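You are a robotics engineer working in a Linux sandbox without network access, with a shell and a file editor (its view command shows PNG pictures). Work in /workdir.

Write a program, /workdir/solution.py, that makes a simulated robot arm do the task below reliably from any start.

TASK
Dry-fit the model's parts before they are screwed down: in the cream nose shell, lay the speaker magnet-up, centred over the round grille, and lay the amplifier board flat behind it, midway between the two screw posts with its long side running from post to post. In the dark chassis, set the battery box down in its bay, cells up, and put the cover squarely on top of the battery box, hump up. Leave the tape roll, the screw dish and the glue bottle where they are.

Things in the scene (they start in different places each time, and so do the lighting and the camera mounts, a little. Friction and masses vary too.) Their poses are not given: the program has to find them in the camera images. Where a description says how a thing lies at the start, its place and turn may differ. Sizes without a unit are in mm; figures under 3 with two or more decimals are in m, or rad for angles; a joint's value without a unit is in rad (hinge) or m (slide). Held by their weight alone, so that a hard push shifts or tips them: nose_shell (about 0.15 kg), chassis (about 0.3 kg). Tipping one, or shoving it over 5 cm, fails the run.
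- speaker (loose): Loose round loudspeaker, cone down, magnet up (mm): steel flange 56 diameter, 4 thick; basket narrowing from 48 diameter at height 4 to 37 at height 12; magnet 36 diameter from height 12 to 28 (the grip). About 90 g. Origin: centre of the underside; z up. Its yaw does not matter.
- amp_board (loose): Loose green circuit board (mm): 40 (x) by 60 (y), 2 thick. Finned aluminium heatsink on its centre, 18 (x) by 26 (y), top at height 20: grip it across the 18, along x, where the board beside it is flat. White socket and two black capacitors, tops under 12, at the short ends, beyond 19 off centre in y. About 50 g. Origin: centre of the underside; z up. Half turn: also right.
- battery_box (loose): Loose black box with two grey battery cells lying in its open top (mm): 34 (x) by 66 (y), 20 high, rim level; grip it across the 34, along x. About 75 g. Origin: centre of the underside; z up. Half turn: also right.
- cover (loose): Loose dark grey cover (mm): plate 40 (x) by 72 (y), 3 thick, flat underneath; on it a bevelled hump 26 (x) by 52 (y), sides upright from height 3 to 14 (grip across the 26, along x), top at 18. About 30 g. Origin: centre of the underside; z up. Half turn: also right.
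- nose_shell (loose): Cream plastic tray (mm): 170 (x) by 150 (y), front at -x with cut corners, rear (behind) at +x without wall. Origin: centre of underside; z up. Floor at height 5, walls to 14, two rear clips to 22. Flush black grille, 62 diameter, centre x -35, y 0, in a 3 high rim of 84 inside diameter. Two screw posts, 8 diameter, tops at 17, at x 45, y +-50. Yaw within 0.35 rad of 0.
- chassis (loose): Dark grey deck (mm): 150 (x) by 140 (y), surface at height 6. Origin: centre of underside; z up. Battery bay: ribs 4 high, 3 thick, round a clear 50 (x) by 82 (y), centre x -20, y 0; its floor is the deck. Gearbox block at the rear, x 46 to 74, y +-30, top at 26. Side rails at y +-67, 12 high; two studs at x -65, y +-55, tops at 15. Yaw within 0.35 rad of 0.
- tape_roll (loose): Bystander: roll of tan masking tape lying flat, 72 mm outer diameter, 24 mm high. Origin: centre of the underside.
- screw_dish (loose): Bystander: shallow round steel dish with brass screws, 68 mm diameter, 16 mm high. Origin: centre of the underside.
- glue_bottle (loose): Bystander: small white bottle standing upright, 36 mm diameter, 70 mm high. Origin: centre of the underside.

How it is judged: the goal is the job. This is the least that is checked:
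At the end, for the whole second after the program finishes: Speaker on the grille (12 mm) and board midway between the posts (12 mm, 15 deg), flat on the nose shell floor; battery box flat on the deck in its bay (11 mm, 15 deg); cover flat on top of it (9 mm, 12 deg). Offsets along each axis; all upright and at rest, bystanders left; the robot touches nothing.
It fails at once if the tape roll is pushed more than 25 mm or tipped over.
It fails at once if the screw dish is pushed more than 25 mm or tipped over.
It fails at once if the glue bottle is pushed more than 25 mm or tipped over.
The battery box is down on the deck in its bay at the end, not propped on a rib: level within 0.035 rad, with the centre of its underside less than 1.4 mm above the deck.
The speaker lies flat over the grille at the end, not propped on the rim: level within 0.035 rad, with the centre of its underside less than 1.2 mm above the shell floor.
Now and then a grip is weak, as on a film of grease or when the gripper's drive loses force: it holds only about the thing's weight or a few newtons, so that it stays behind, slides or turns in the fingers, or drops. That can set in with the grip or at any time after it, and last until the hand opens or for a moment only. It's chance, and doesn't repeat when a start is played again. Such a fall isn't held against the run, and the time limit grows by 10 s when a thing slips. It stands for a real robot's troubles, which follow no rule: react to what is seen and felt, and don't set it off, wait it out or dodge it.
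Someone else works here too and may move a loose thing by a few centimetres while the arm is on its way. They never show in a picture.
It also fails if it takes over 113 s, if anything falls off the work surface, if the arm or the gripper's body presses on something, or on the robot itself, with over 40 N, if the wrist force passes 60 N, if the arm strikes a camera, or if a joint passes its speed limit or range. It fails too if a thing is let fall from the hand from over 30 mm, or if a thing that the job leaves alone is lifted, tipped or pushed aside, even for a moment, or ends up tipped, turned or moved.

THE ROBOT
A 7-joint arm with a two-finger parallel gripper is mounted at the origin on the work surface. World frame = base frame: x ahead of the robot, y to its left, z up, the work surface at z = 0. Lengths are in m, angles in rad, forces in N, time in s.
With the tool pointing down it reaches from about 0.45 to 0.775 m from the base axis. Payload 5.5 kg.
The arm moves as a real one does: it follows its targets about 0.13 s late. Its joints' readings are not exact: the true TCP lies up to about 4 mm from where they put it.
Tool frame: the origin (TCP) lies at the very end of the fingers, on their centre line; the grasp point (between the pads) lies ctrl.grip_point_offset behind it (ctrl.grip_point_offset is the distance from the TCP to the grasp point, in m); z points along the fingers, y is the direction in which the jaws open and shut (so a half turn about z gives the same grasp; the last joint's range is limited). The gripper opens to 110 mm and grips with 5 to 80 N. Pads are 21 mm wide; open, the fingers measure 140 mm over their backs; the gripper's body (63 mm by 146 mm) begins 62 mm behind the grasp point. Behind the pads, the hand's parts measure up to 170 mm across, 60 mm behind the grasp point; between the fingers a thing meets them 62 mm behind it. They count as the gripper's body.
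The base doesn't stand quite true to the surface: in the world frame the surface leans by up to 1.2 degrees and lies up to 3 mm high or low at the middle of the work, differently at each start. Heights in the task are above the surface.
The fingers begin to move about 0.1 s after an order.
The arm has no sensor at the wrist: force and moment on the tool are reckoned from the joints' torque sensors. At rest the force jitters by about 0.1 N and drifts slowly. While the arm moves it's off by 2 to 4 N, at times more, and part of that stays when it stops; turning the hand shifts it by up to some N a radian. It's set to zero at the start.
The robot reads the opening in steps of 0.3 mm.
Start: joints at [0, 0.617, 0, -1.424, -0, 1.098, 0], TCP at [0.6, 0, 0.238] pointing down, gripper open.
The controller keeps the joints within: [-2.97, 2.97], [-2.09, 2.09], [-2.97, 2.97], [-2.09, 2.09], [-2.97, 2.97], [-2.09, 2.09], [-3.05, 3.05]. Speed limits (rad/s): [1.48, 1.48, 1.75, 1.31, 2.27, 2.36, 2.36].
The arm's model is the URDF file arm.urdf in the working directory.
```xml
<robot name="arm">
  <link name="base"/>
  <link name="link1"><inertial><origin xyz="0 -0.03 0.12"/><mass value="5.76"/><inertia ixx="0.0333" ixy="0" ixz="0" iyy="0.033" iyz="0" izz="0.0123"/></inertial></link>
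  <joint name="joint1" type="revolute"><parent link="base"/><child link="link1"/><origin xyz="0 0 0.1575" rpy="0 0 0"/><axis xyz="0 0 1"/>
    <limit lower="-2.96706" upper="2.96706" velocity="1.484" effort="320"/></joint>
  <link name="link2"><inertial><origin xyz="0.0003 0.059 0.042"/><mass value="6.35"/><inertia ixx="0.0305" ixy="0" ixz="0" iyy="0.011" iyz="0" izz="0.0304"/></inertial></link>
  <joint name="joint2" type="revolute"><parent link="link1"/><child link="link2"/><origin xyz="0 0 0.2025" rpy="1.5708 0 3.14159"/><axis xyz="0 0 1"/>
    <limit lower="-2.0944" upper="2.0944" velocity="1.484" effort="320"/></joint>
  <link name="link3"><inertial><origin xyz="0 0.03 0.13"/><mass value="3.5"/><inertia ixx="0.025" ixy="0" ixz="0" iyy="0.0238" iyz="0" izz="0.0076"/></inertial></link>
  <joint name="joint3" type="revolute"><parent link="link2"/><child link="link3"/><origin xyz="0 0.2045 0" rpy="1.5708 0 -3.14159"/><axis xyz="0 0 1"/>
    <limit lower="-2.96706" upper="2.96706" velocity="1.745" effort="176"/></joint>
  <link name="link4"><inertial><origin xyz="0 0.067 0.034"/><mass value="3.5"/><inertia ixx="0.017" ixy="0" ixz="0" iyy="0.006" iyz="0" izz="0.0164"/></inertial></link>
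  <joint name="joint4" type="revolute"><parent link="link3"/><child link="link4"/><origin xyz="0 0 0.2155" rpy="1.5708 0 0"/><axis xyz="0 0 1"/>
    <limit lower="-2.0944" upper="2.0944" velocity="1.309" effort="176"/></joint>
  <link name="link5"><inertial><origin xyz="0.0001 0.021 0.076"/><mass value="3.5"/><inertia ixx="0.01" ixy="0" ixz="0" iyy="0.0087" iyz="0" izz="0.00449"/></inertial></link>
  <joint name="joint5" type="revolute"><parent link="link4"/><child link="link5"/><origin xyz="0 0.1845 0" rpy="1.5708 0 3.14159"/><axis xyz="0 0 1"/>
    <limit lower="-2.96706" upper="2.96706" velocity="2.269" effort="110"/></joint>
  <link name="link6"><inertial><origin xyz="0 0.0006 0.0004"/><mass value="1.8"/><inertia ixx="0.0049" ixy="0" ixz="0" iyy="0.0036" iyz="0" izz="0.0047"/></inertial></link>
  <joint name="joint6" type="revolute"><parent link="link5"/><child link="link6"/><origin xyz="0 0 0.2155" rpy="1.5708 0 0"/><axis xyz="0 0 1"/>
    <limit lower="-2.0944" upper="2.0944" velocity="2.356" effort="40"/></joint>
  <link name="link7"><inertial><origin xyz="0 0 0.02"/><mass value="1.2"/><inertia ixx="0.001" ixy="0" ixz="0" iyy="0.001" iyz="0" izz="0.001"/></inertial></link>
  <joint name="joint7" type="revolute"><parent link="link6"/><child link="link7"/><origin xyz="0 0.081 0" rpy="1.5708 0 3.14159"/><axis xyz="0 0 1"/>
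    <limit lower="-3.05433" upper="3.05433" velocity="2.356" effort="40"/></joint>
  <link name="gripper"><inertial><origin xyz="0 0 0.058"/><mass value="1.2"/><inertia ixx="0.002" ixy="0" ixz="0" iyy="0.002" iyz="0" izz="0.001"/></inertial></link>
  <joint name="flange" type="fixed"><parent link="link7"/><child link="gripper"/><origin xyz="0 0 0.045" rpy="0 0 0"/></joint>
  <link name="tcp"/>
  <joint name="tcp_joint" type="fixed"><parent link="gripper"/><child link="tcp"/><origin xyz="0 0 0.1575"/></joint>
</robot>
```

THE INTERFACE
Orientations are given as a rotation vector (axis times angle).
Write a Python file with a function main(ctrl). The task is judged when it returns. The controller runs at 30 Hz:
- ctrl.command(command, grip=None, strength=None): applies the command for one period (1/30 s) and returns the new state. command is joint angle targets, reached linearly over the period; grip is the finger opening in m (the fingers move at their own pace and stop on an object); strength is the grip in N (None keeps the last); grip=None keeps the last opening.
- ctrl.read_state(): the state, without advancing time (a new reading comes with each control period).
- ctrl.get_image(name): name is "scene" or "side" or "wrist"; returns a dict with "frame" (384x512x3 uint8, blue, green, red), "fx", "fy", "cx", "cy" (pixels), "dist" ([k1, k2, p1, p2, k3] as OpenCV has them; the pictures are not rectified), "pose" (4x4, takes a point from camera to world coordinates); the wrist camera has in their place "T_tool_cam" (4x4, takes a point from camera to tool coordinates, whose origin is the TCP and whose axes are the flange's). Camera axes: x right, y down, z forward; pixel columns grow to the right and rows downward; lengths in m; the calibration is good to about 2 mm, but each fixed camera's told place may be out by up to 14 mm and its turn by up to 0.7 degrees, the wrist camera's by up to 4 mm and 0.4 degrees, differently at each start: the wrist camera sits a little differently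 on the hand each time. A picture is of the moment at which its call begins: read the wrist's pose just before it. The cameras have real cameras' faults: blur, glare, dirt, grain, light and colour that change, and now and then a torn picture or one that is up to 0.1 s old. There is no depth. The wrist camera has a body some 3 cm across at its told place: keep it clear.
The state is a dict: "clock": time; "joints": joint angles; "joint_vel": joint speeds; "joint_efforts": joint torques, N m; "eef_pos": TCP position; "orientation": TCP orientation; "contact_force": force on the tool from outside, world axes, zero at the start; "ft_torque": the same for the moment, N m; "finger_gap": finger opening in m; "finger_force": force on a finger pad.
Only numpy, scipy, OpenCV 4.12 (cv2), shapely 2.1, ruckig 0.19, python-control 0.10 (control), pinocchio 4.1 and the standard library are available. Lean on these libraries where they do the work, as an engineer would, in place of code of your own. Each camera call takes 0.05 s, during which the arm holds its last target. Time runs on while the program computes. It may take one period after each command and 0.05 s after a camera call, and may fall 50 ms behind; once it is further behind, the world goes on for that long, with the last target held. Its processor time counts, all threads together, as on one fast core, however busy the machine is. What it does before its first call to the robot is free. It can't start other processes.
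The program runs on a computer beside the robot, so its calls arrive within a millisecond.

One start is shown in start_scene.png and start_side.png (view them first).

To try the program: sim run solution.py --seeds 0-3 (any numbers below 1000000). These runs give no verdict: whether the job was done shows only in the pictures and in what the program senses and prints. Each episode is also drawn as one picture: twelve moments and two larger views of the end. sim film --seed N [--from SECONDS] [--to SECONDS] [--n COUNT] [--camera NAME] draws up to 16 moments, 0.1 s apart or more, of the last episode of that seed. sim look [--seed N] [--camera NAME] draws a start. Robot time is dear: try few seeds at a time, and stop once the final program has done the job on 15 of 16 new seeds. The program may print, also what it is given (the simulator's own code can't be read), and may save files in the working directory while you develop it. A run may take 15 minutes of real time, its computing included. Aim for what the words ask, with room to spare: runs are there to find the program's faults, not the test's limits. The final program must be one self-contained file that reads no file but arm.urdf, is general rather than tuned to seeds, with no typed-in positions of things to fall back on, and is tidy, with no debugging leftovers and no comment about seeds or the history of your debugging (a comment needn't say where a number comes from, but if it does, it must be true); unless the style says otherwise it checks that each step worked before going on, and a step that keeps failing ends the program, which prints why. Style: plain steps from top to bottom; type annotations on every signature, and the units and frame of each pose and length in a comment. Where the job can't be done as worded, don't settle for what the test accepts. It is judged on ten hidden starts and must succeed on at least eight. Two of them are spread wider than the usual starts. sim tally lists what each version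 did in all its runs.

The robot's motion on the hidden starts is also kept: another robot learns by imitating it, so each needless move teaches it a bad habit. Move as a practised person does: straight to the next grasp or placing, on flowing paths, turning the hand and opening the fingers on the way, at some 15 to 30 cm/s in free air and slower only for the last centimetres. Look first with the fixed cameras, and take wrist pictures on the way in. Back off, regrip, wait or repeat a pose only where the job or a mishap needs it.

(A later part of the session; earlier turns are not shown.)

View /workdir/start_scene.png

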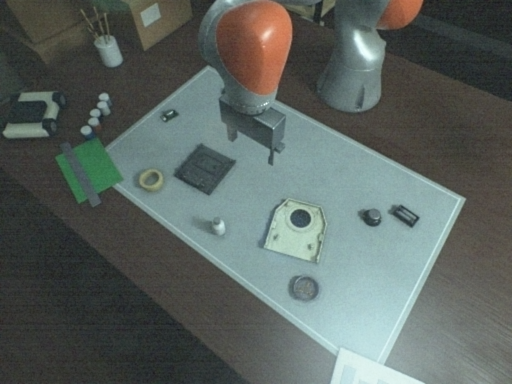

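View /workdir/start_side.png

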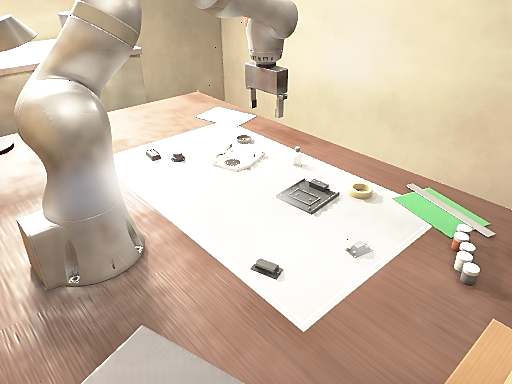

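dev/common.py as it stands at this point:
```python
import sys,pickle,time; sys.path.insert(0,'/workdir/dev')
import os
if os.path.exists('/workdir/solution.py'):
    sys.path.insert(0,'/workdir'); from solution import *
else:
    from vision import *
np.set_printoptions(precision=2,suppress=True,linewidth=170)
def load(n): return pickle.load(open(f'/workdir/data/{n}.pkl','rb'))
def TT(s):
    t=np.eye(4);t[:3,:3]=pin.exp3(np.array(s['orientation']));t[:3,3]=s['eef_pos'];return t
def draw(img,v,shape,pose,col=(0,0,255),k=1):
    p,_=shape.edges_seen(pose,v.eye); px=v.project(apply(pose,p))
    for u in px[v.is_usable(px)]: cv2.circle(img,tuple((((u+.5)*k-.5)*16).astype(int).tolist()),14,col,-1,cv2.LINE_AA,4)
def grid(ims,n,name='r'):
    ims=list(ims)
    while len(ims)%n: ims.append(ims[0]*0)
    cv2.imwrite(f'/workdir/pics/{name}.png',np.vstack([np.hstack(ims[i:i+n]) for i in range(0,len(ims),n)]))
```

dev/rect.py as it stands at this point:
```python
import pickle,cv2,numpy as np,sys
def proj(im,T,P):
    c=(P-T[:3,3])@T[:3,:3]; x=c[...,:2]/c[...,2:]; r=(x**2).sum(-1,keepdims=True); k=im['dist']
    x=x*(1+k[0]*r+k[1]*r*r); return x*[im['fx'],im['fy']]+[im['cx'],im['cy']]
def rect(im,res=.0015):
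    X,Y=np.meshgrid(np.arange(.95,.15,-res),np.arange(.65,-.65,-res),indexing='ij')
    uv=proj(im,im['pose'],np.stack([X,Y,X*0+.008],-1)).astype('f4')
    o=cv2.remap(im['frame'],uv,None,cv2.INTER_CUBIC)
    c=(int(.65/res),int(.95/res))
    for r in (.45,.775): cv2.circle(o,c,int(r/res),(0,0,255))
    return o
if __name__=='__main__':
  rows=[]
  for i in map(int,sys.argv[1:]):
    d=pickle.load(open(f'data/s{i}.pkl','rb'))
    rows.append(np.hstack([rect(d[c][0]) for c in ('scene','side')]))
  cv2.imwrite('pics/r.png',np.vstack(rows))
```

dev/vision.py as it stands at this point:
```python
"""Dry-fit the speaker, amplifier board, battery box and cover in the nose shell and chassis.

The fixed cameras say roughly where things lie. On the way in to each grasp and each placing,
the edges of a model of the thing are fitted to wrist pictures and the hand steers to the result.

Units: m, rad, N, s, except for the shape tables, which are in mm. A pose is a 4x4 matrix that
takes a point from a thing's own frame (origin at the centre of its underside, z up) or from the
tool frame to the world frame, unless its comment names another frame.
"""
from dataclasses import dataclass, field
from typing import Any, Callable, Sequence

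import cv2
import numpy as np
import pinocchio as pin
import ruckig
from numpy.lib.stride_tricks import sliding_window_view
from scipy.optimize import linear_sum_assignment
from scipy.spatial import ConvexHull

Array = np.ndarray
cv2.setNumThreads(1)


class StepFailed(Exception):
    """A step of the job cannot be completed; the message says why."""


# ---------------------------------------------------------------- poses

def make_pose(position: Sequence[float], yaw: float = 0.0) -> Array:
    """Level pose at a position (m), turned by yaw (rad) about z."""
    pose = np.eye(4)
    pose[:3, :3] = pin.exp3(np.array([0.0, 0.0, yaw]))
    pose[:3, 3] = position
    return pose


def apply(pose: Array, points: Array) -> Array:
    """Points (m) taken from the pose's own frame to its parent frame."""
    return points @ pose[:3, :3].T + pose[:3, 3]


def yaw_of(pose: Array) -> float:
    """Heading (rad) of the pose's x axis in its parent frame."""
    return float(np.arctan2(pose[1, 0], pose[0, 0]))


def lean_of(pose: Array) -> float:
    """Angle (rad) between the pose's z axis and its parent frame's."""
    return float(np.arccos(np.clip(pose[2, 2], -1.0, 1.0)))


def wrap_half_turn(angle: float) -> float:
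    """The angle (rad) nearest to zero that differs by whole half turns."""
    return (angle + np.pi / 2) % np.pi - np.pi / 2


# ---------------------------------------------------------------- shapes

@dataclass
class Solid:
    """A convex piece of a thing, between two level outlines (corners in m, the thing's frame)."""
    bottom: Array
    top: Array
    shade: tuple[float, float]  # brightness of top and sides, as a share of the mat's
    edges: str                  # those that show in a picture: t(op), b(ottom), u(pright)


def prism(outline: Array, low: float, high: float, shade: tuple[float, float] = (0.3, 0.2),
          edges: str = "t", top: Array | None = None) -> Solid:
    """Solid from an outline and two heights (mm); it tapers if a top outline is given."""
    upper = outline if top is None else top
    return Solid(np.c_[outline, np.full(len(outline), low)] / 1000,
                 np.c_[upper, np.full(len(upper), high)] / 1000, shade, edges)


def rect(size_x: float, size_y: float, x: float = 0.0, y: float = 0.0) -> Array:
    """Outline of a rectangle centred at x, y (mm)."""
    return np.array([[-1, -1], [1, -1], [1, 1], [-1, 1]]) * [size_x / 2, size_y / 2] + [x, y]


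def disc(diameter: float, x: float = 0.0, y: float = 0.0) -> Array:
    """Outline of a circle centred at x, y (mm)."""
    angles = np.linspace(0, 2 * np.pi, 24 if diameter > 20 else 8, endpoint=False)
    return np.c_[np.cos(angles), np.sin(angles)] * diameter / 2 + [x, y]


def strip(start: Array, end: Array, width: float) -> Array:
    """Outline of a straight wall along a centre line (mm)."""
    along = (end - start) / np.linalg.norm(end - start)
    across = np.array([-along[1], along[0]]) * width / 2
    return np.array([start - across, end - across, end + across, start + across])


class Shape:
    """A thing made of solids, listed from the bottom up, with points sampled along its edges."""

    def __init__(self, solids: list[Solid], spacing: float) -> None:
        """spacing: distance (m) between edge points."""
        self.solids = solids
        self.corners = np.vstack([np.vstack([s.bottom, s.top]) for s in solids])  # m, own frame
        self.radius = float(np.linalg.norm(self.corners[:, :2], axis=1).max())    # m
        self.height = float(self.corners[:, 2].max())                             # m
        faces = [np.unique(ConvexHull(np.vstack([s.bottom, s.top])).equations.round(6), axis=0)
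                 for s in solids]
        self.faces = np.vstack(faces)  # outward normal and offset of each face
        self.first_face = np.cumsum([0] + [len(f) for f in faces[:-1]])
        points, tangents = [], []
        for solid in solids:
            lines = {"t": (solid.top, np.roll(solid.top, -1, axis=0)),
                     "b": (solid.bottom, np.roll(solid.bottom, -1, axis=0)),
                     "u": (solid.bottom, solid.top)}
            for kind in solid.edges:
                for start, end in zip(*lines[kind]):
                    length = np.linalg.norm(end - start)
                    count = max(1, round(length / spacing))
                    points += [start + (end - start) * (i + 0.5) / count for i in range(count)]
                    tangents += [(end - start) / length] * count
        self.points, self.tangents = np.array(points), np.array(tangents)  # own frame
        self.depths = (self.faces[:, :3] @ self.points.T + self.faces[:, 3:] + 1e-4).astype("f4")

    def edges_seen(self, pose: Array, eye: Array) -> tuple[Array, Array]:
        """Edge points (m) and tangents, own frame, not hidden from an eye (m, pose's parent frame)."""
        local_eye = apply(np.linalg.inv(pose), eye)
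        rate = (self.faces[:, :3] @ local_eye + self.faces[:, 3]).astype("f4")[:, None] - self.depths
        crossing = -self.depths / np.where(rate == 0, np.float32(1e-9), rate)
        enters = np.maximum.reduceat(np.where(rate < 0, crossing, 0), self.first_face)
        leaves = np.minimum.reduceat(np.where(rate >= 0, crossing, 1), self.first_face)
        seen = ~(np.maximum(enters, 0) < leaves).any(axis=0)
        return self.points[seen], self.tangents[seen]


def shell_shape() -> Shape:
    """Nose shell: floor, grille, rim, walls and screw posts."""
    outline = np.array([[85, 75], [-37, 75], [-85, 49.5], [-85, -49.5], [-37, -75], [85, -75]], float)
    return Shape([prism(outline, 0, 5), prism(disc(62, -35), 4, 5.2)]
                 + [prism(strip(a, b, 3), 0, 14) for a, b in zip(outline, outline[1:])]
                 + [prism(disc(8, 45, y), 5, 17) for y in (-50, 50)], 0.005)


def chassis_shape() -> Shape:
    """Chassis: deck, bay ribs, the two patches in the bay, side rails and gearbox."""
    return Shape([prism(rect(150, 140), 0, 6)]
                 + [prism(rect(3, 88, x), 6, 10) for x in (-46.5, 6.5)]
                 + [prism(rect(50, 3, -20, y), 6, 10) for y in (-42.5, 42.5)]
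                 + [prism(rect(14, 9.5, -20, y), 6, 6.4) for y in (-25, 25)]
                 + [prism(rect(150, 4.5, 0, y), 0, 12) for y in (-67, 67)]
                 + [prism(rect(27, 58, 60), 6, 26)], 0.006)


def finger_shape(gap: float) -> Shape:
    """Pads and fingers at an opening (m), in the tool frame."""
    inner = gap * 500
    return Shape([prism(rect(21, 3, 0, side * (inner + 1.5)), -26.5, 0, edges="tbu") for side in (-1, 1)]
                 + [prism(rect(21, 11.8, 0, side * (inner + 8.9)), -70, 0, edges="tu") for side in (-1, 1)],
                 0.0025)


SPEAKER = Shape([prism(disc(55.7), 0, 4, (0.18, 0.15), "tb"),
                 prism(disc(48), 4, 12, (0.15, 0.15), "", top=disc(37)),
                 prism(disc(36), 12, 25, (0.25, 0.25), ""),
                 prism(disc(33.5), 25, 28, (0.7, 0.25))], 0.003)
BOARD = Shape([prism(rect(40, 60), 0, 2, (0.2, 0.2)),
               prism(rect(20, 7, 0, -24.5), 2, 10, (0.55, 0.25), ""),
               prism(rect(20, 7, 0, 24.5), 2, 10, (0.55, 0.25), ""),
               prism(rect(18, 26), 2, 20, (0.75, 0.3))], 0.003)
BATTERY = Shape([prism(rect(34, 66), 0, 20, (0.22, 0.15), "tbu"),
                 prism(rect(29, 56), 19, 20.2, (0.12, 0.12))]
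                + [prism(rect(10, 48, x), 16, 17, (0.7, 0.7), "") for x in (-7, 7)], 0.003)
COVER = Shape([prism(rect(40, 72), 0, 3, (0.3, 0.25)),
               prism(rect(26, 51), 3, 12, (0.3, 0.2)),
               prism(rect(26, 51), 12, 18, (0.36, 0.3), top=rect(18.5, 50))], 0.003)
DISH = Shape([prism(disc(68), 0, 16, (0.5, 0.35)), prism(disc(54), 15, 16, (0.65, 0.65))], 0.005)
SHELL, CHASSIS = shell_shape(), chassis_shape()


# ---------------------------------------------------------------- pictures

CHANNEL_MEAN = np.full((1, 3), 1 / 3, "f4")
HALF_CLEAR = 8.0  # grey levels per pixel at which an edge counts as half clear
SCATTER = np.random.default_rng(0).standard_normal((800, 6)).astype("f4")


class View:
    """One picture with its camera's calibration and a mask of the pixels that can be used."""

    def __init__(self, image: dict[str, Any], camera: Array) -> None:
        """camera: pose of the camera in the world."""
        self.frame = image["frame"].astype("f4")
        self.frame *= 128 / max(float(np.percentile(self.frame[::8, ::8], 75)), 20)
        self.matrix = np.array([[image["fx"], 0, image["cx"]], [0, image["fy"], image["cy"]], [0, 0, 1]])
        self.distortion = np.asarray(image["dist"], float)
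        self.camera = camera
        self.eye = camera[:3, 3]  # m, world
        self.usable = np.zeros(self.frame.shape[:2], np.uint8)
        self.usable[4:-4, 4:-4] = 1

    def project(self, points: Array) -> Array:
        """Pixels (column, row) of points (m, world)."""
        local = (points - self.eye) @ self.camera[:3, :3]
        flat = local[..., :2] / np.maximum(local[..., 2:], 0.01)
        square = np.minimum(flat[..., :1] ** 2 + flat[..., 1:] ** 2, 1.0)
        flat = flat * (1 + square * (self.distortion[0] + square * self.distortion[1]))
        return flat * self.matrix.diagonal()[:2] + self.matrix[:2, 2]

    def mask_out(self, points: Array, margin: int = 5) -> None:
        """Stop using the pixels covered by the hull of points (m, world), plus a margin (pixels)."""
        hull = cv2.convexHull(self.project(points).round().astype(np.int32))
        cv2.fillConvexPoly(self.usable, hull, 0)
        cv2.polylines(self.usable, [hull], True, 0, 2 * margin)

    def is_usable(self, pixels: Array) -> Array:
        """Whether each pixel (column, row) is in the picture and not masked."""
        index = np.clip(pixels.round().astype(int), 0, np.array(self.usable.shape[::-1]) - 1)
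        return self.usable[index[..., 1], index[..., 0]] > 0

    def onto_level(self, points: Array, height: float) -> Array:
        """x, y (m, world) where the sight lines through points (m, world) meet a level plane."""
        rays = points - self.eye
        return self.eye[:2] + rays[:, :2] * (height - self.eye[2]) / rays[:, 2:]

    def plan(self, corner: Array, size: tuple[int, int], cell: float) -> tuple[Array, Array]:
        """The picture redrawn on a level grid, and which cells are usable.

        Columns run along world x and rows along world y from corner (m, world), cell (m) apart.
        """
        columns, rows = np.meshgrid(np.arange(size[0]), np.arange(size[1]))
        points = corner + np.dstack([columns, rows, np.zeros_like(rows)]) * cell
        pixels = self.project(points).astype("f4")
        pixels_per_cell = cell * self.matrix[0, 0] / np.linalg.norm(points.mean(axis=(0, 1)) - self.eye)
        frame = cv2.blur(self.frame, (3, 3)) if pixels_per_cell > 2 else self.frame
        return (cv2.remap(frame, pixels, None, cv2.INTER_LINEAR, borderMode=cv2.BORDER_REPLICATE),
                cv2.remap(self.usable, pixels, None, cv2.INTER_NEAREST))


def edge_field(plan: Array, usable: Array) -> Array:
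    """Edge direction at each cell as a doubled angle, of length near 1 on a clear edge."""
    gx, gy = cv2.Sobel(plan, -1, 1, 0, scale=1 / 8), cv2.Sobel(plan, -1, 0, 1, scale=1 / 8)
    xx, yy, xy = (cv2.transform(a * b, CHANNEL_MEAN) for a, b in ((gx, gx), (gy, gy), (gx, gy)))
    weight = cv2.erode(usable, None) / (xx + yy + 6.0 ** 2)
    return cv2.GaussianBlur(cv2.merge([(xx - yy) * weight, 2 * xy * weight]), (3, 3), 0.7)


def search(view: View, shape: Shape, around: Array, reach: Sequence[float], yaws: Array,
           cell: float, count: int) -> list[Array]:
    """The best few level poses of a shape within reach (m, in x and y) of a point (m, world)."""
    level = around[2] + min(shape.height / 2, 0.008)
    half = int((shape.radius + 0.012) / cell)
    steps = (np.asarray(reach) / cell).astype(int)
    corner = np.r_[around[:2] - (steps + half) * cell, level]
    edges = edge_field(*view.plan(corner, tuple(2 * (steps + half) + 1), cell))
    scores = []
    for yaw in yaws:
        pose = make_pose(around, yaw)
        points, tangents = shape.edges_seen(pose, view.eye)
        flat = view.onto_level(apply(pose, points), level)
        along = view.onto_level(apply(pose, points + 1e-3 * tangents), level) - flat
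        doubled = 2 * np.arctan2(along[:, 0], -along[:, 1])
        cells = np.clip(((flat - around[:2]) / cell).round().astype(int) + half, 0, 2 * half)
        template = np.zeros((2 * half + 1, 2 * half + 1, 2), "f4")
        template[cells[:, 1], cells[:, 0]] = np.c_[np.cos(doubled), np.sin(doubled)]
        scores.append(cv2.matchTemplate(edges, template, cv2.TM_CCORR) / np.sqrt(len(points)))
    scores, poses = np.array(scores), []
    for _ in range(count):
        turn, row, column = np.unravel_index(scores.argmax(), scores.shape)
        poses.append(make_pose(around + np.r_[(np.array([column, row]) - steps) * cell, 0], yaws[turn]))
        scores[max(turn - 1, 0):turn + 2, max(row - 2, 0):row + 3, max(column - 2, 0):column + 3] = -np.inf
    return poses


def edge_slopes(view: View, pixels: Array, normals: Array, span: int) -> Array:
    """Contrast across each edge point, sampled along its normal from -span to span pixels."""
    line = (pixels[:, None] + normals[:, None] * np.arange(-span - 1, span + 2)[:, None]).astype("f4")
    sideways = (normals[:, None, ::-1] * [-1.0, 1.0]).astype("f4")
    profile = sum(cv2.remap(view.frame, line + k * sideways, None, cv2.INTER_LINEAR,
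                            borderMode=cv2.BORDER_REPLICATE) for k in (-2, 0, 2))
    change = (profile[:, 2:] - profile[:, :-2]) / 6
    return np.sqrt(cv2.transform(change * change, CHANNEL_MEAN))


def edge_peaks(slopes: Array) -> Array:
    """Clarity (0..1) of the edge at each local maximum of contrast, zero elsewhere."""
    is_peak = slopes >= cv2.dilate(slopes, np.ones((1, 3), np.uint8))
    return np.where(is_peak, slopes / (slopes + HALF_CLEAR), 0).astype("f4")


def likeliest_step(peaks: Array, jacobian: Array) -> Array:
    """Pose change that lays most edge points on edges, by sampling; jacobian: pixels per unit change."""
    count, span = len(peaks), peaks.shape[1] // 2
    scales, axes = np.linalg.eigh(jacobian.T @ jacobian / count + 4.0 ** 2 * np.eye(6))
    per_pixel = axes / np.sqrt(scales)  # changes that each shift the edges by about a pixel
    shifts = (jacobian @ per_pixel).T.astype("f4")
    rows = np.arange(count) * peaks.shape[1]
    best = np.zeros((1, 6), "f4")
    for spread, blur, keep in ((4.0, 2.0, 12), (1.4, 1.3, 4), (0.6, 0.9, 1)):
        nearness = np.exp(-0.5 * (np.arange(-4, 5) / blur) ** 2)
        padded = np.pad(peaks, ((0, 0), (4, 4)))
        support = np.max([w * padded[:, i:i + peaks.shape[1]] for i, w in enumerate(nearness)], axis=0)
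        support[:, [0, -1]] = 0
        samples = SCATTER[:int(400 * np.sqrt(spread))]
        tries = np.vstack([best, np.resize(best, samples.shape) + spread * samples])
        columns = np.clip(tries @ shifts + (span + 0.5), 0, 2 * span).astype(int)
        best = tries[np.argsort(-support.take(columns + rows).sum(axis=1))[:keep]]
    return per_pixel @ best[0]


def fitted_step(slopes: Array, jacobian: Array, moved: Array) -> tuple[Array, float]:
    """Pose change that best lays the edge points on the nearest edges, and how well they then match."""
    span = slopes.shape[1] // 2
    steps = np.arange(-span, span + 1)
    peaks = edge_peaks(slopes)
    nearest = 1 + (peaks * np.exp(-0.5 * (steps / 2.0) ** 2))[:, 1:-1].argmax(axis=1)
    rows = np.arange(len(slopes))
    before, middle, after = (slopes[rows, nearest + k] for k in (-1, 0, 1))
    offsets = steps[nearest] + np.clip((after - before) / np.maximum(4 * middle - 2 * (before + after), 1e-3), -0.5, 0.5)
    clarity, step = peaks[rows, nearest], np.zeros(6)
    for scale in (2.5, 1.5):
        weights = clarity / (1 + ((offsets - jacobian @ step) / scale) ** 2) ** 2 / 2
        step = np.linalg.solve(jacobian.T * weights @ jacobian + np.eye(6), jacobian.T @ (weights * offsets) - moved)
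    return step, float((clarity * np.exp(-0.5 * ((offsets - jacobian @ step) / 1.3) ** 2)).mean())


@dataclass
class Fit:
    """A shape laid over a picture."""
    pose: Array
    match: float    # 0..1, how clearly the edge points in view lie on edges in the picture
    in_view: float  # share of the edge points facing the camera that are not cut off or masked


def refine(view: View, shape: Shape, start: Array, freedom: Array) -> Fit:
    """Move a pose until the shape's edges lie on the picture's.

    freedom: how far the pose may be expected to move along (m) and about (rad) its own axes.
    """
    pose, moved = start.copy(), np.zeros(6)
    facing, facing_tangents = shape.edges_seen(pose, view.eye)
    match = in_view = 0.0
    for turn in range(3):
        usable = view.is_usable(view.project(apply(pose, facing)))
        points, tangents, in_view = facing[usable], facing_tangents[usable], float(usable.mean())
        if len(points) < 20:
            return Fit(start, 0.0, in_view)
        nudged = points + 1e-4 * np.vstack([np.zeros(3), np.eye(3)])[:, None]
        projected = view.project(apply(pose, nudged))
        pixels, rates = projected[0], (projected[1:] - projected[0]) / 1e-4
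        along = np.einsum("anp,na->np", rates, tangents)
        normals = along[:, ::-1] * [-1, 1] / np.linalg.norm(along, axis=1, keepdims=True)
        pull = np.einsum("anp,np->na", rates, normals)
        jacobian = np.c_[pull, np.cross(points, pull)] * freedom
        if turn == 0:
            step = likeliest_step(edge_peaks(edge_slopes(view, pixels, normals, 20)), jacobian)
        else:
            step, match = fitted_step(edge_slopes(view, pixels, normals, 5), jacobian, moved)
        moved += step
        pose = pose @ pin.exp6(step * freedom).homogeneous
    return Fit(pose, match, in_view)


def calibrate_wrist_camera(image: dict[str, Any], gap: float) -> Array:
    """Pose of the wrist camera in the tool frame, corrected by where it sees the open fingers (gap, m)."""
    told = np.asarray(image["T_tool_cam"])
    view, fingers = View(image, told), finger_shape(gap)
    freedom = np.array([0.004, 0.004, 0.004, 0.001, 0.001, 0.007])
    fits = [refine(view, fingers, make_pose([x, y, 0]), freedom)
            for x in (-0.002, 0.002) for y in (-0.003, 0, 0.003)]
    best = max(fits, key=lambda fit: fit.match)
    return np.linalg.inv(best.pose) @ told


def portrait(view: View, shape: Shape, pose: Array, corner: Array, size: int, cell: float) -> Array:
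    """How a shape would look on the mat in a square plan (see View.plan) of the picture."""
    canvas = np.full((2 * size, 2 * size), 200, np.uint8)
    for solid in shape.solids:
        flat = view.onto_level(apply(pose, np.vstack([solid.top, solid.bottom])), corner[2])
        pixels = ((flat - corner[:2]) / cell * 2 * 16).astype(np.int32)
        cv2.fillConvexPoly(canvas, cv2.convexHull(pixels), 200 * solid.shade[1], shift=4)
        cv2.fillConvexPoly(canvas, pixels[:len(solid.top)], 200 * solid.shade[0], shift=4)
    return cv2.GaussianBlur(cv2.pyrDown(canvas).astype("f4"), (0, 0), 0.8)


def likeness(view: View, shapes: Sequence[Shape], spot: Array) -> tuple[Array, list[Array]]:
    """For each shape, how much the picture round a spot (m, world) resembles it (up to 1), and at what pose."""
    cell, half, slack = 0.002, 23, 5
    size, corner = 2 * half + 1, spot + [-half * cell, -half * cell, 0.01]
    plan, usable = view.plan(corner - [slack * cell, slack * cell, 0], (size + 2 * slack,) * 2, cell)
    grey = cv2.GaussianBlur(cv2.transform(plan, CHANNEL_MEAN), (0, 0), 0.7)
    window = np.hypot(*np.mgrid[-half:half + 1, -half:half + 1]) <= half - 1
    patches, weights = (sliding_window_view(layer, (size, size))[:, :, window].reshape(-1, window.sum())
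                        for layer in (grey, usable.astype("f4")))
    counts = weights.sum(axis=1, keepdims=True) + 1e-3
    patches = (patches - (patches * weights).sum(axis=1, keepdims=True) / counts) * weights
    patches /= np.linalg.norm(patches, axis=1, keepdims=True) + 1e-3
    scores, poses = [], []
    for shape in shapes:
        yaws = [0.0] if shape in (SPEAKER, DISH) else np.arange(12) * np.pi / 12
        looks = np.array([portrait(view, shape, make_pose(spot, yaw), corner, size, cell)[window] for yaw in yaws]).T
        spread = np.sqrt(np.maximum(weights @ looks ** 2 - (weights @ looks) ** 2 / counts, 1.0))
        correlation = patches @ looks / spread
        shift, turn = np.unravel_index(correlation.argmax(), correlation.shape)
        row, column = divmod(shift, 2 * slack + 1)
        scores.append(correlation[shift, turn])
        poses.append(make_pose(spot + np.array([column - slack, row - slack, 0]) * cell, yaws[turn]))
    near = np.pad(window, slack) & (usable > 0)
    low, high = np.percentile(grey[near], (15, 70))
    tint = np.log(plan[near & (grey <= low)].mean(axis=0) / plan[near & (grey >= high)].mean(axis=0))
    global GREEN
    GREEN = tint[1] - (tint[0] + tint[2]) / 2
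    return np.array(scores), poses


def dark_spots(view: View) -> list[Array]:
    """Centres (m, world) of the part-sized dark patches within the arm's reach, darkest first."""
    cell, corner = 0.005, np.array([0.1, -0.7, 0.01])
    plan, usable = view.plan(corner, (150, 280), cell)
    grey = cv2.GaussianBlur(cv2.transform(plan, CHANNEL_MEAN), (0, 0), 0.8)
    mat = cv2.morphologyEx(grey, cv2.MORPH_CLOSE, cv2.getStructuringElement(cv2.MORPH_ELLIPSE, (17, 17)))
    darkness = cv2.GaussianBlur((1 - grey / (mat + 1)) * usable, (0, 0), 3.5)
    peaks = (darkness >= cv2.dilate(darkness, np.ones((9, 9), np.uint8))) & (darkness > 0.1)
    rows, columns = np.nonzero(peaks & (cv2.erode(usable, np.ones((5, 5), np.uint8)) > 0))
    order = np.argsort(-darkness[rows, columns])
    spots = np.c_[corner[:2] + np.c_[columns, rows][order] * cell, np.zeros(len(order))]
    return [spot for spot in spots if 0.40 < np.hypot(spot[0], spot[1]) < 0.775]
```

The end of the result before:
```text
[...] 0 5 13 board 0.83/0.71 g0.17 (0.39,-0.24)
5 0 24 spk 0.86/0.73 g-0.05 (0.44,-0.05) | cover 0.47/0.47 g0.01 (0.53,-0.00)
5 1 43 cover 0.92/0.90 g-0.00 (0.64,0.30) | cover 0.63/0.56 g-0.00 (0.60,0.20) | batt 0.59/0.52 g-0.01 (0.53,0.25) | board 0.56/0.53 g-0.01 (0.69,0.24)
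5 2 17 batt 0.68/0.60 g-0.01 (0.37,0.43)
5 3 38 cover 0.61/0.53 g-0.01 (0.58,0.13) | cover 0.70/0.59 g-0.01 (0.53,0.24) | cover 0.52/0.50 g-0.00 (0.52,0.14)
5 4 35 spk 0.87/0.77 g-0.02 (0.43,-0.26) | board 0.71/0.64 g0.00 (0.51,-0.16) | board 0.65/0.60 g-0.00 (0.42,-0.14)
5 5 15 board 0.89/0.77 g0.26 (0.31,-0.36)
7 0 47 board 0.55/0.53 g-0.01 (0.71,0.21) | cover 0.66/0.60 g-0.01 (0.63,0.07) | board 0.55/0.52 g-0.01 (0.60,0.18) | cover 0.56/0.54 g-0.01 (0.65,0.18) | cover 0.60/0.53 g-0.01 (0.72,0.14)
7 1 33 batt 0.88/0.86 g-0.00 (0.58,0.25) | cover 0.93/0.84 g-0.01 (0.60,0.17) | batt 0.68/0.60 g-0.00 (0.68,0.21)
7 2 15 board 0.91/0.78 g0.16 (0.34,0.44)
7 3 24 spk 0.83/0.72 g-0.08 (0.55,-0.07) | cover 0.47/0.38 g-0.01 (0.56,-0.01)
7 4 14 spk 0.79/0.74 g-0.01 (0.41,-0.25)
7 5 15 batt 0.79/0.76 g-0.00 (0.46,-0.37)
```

```bash
cd /workdir; export OMP_NUM_THREADS=1 OPENBLAS_NUM_THREADS=1; cat > dev/labels.py <<'E'
L={0:[(48,23),(37,-25),(58,24),(58,-32)],1:[(57,44),(48,38),(57,-31),(33,-29)],2:[(61,35),(56,-28),(46,30),(41,-34)],3:[(39,24),(43,-33),(49,-38),(49,29)],
4:[(54,-30),(42,-40),(51,44),(47,34)],5:[(42,-24),(30,-36),(38,42),(65,29)],6:[(46,42),(51,48),(49,-32),(39,-22)],7:[(38,-24),(34,44),(45,-34),(57,26)],
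8:[(36,30),(59,40),(41,-43),(57,-31)],9:[(41,28),(50,-27),(58,42),(38,-32)],10:[(52,-25),(59,36),(58,-35),(48,33)],11:[(44,22),(50,-31),(38,-24),(34,26)],
12:[(44,40),(56,34),(44,-35),(53,-22)],13:[(34,27),(46,38),(34,-27),(57,-28)],14:[(52,43),(32,-40),(58,35),(62,-26)],15:[(51,29),(59,-34),(44,42),(39,-36)],
16:[(44,-35),(40,-41),(40,32),(48,43)],17:[(40,37),(57,45),(41,-38),(47,-40)],18:[(49,44),(45,39),(68,-21),(34,-36)],19:[(44,-32),(55,42),(56,-44),(32,32)]}
E
cat > dev/t_l.py <<'E'
exec(open('dev/t_s.py').read().split('SH=')[0])
from labels import L
S=[]
for i in range(20):
    d=load(f's{i}')
    for cam in ('scene','side'):
        im=d[cam][0]; v=View(im,im['pose']); mask(v,d['state'])
        if cam=='scene':
            tr=[]
            for sh in (CHASSIS,SHELL):
                tr.append(search(v,sh,np.array([.6,0,0]),(.2,.35),np.arange(-.36,.37,.09),.003,1)[0]); v.mask_out(apply(tr[-1],sh.corners),2)
        else:
            for sh,p in zip((CHASSIS,SHELL),tr): v.mask_out(apply(p,sh.corners),2)
        sp=np.array(dark_spots(v)); C=((sp[:,None,:2]-np.array(L[i])/100)**2).sum(2); C=np.minimum(C,.065**2)
        for a,b in zip(*linear_sum_assignment(C)):
            if C[a,b]<.064**2: S.append((i,cam,b,v,sp[a]))
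pickle.dump(S,open('data/spots.pkl','wb'))
ims=[]
for cam in ('scene','side'):
  for b in range(4):
    row=[]
    for i,c,k,v,sp in S:
        if c==cam and k==b:
            sh=[SPEAKER,BOARD,BATTERY,COVER][b]; sc,ps=likeness(v,[sh],sp); co=ps[0][:3,3]+[-.046,-.046,.01]
            p,_=v.plan(co,(47,47),.002); row.append(np.vstack([np.clip(p*200/np.median(p,axis=(0,1)),0,255),np.dstack([portrait(v,sh,ps[0],co,47,.002)]*3)]))
    row+= [row[0]*0]*(20-len(row)); ims.append(np.hstack(row))
cv2.imwrite('pics/r.png',cv2.resize(np.vstack(ims),None,fx=2,fy=2))
E
python3 dev/t_l.py
```

View /workdir/pics/r.png

```text
[ WARN:0@3.911] global loadsave.cpp:1063 imwrite_ Unsupported depth image for selected encoder is fallbacked to CV_8U.
```

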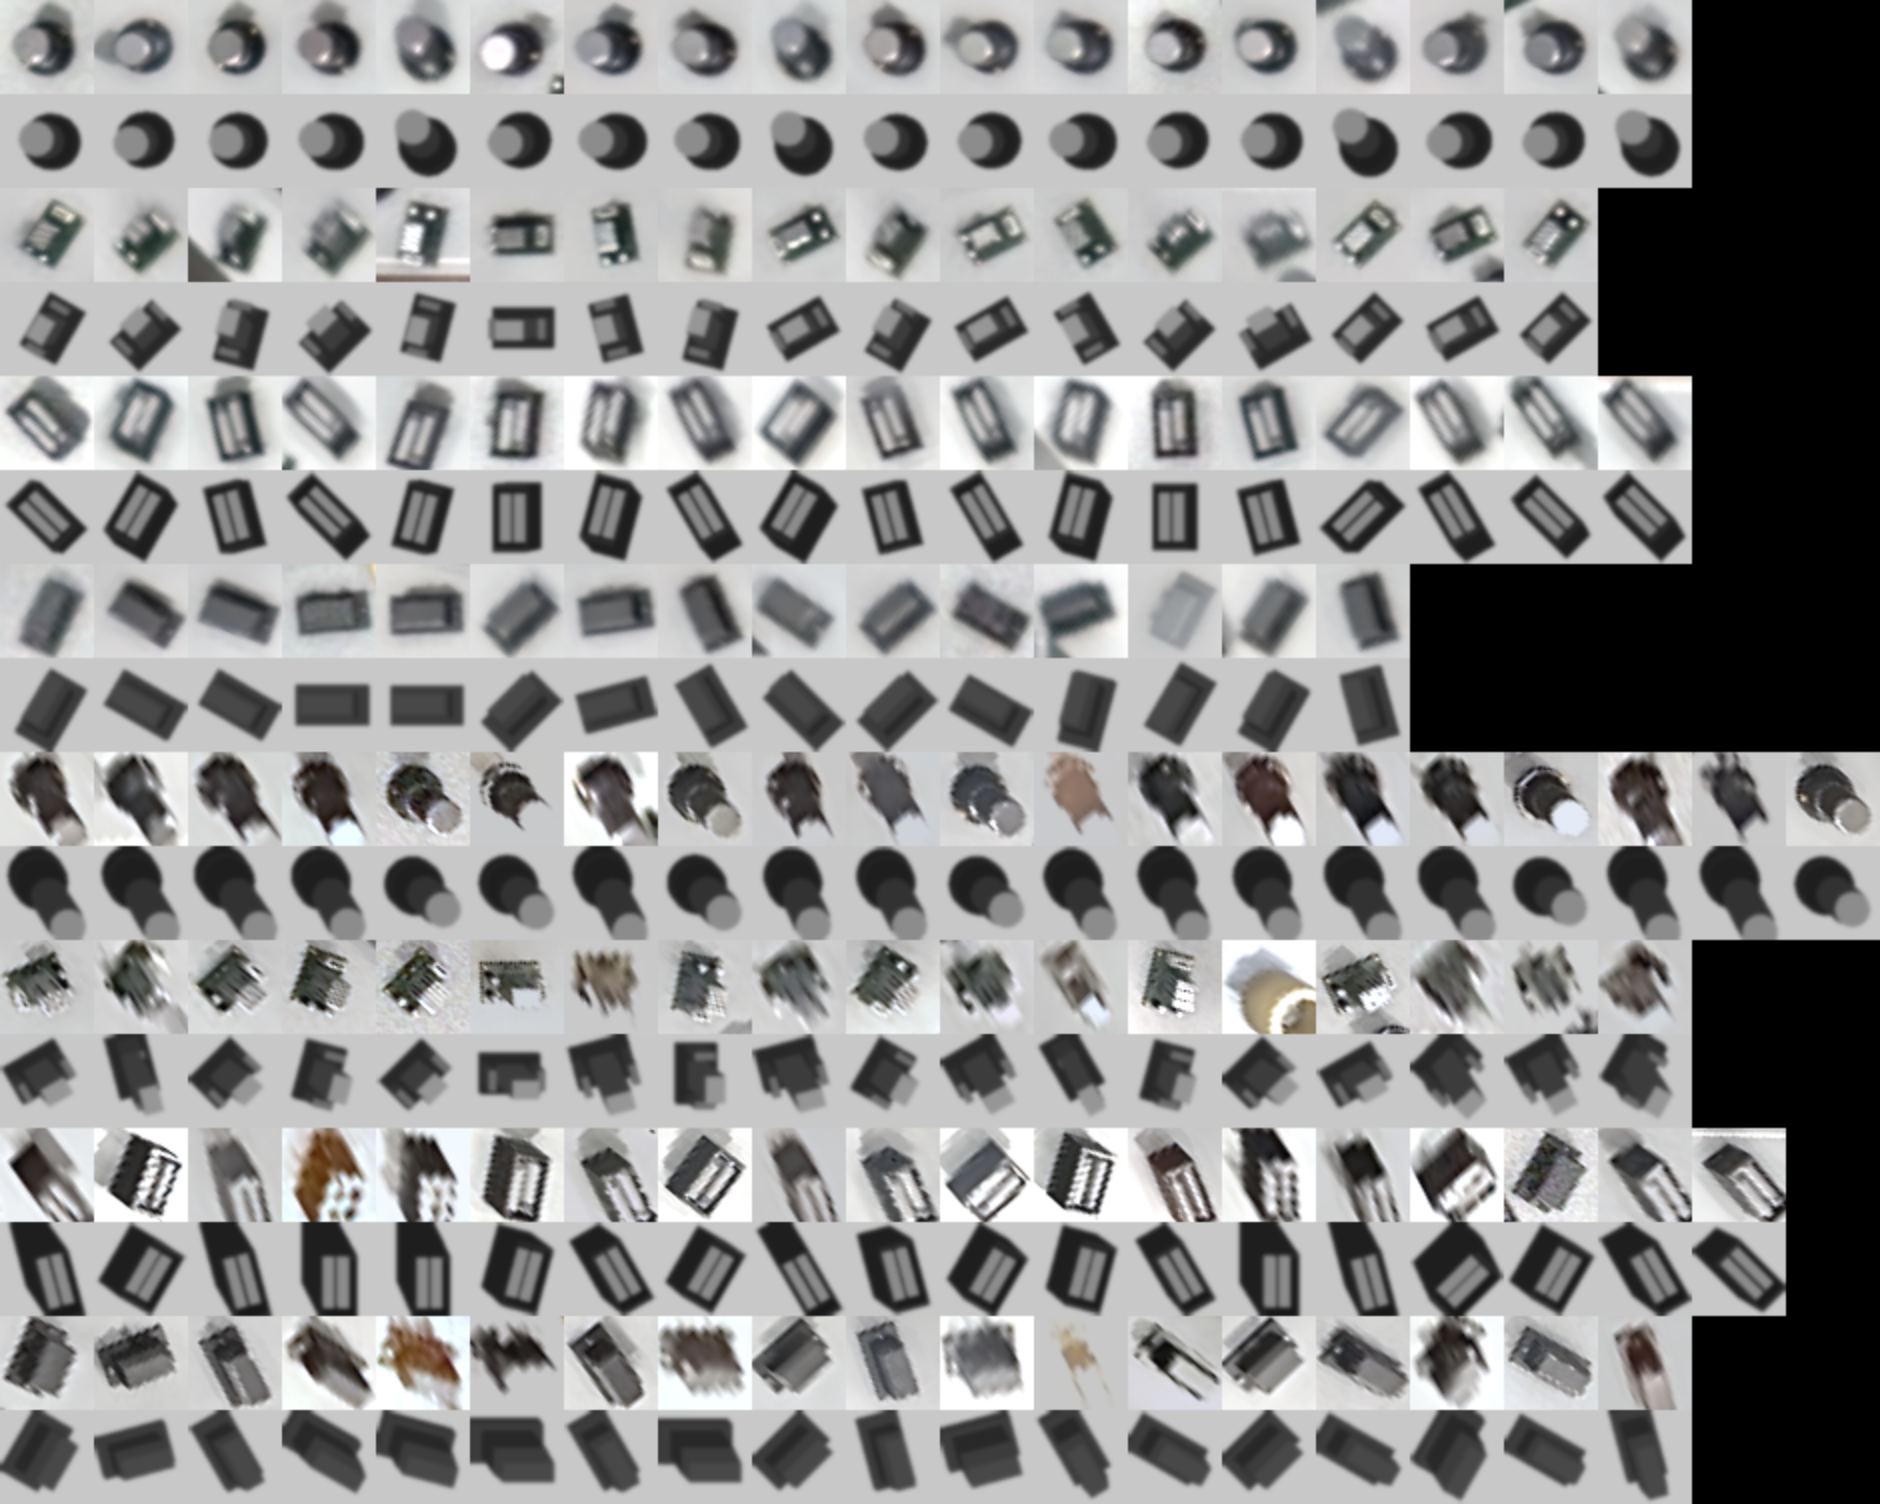

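```bash
cd /workdir; export OMP_NUM_THREADS=1 OPENBLAS_NUM_THREADS=1; python3 - <<'E'
s=open('dev/vision.py').read()
s=s.replace('''(0, 0), 0.8)


def likeness''','''(0, 0), PAR[0])


PAR=[1.2,.7,1,1.1,24]
def likeness''')
s=s.replace('''    grey = cv2.GaussianBlur(cv2.transform(plan, CHANNEL_MEAN), (0, 0), 0.7)
    window''','''    grey = cv2.GaussianBlur(cv2.transform(plan, CHANNEL_MEAN), (0, 0), PAR[1])
    grey = np.minimum(grey / np.percentile(grey[usable > 0], 65), PAR[3]) ** PAR[2] * 200
    window''').replace('0.002, 23, 5','0.002, int(PAR[4]), 5')
open('dev/vision.py','w').write(s)
E
cat > dev/t_l2.py <<'E'
from common import *
import vision, multiprocessing as mp
S=[s for s in pickle.load(open('data/spots.pkl','rb')) if not (s[1]=='side' and (s[0],s[2]) in((15,1),(14,2)))]
def shapes(p):
    return [Shape([prism(disc(55.7), 0, 4, (p[5], .15), "tb"),prism(disc(48), 4, 12, (p[5], p[5]), "", top=disc(37)),prism(disc(36), 12, 25, (0.25, p[6]), ""),prism(disc(33.5), 25, 28, (p[7], p[6]))], 0.01),
    Shape([prism(rect(40, 60), 0, 2, (p[8], p[8]))]+[prism(rect(20, 7, 0, y), 2, 10, (p[9], p[10]), "") for y in(-24.5,24.5)]+[prism(rect(18, 26), 2, 20, (p[11], p[10]))], 0.01),
    Shape([prism(rect(34, 66), 0, 20, (p[12], p[13]), "tbu"),prism(rect(29, 56), 19, 20.2, (p[14], p[14]))]+ [prism(rect(11, 48, x), p[18]-1, p[18], (p[15], p[15]), "") for x in (-7, 7)], 0.01),
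    Shape([prism(rect(40, 72), 0, 3, (0.3, 0.25)),prism(rect(26, 51), 3, 12, (0.3, p[16])),prism(rect(26, 51), 12, 18, (p[17], 0.3), top=rect(18.5, 50))], 0.01)]
def ev(p,show=False):
    vision.PAR[:]=p[:5]; sh=shapes(p); loss=0; R={'scene':[],'side':[]}
    for i,c,k,v,sp in S:
        sc,_=likeness(v,sh,sp); sc[1]+=p[19]*(np.clip(vision.GREEN,0,.12)-p[20]); m=sc[k]-np.delete(sc,k).max()
        z=sc/.03; loss+=(min(np.log(np.exp(z-z[k]).sum()),4)+3*(1-sc[k]))*(1 if c=='scene' else .4); R[c].append((m,sc[k],i,k))
    if show:
        for c,r in R.items(): print(c,len(r),[(round(float(a),2),round(float(b),2),i,k) for a,b,i,k in sorted(r)[:12]],'min score',np.sort([x[1] for x in r])[:5],'median margin',np.median([x[0] for x in r]))
    return loss
p=np.array([1.2,.8,1,1.1,24,.18,.25,.75,.22,.55,.3,.8,.25,.15,.15,.75,.2,.38,16,.8,.04])
st=np.array([.3,.3,.35,.15,2,.07,.08,.12,.07,.12,.1,.12,.07,.07,.07,.12,.07,.07,2,.3,.02])
best=ev(p,1);print(best)
with mp.Pool(4) as pool:
  for rnd in range(2):
    for k in range(0,len(p),2):
        Q=[]
        for j in (k,min(k+1,len(p)-1)):
            for sg in(-1,1): q=p.copy();q[j]=max(q[j]+sg*st[j],.02);Q.append(q)
        r=pool.map(ev,Q)
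        if min(r)<best-.1: best=min(r);p=Q[int(np.argmin(r))]
    print(p,best)
ev(p,1)
E
time python3 dev/t_l2.py
```

```text
scene 68 [(-0.05, 0.81, 15, np.int64(3)), (-0.04, 0.72, 0, np.int64(2)), (0.0, 0.71, 4, np.int64(2)), (0.0, 0.83, 0, np.int64(0)), (0.01, 0.83, 12, np.int64(3)), (0.01, 0.8, 6, np.int64(0)), (0.02, 0.86, 16, np.int64(1)), (0.03, 0.86, 8, np.int64(0)), (0.05, 0.84, 15, np.int64(0)), (0.05, 0.75, 6, np.int64(1)), (0.06, 0.88, 11, np.int64(0)), (0.06, 0.95, 3, np.int64(1))] min score [0.71 0.71 0.72 0.75 0.77] median margin 0.10569928324862626
side 73 [(-0.26, 0.7, 17, np.int64(2)), (-0.12, 0.67, 0, np.int64(2)), (-0.11, 0.64, 15, np.int64(2)), (-0.08, 0.53, 11, np.int64(2)), (-0.08, 0.6, 7, np.int64(2)), (-0.08, 0.55, 11, np.int64(3)), (-0.07, 0.66, 12, np.int64(3)), (-0.05, 0.71, 19, np.int64(1)), (-0.05, 0.71, 9, np.int64(2)), (-0.04, 0.67, 13, np.int64(2)), (-0.03, 0.67, 18, np.int64(2)), (-0.02, 0.69, 2, np.int64(2))] min score [0.53 0.55 0.6  0.62 0.64] median margin 0.061638591219902006
64.10075987562428
[ 1.5   0.8   1.35  1.1  26.    0.18  0.25  0.75  0.22  0.67  0.3   0.68  0.25  0.15  0.15  0.63  0.2   0.31 18.    0.8   0.04] 53.3543176913547
[ 1.5   1.1   1.35  0.95 26.    0.25  0.25  0.75  0.22  0.79  0.3   0.68  0.18  0.15  0.22  0.63  0.2   0.24 18.    1.1   0.04] 48.515605496545774
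scene 68 [(-0.03, 0.86, 15, np.int64(3)), (-0.0, 0.79, 0, np.int64(2)), (0.01, 0.87, 12, np.int64(3)), (0.03, 0.86, 0, np.int64(0)), (0.03, 0.75, 6, np.int64(1)), (0.04, 0.89, 16, np.int64(1)), (0.05, 0.89, 8, np.int64(0)), (0.05, 0.96, 16, np.int64(3)), (0.05, 0.88, 3, np.int64(0)), (0.06, 0.86, 6, np.int64(0)), (0.07, 0.95, 4, np.int64(3)), (0.07, 0.94, 7, np.int64(3))] min score [0.75 0.78 0.78 0.79 0.82] median margin 0.10000259085374225
side 73 [(-0.13, 0.83, 17, np.int64(2)), (-0.07, 0.48, 11, np.int64(3)), (-0.07, 0.67, 12, np.int64(3)), (-0.06, 0.75, 0, np.int64(2)), (-0.05, 0.7, 19, np.int64(1)), (-0.04, 0.69, 5, np.int64(3)), (-0.02, 0.72, 15, np.int64(2)), (-0.0, 0.84, 2, np.int64(3)), (0.0, 0.71, 7, np.int64(2)), (0.01, 0.74, 7, np.int64(1)), (0.01, 0.72, 19, np.int64(3)), (0.01, 0.81, 16, np.int64(1))] min score [0.48 0.67 0.69 0.7  0.7 ] median margin 0.0686747124012248

real	0m51.533s
user	2m45.262s
sys	0m17.132s
```

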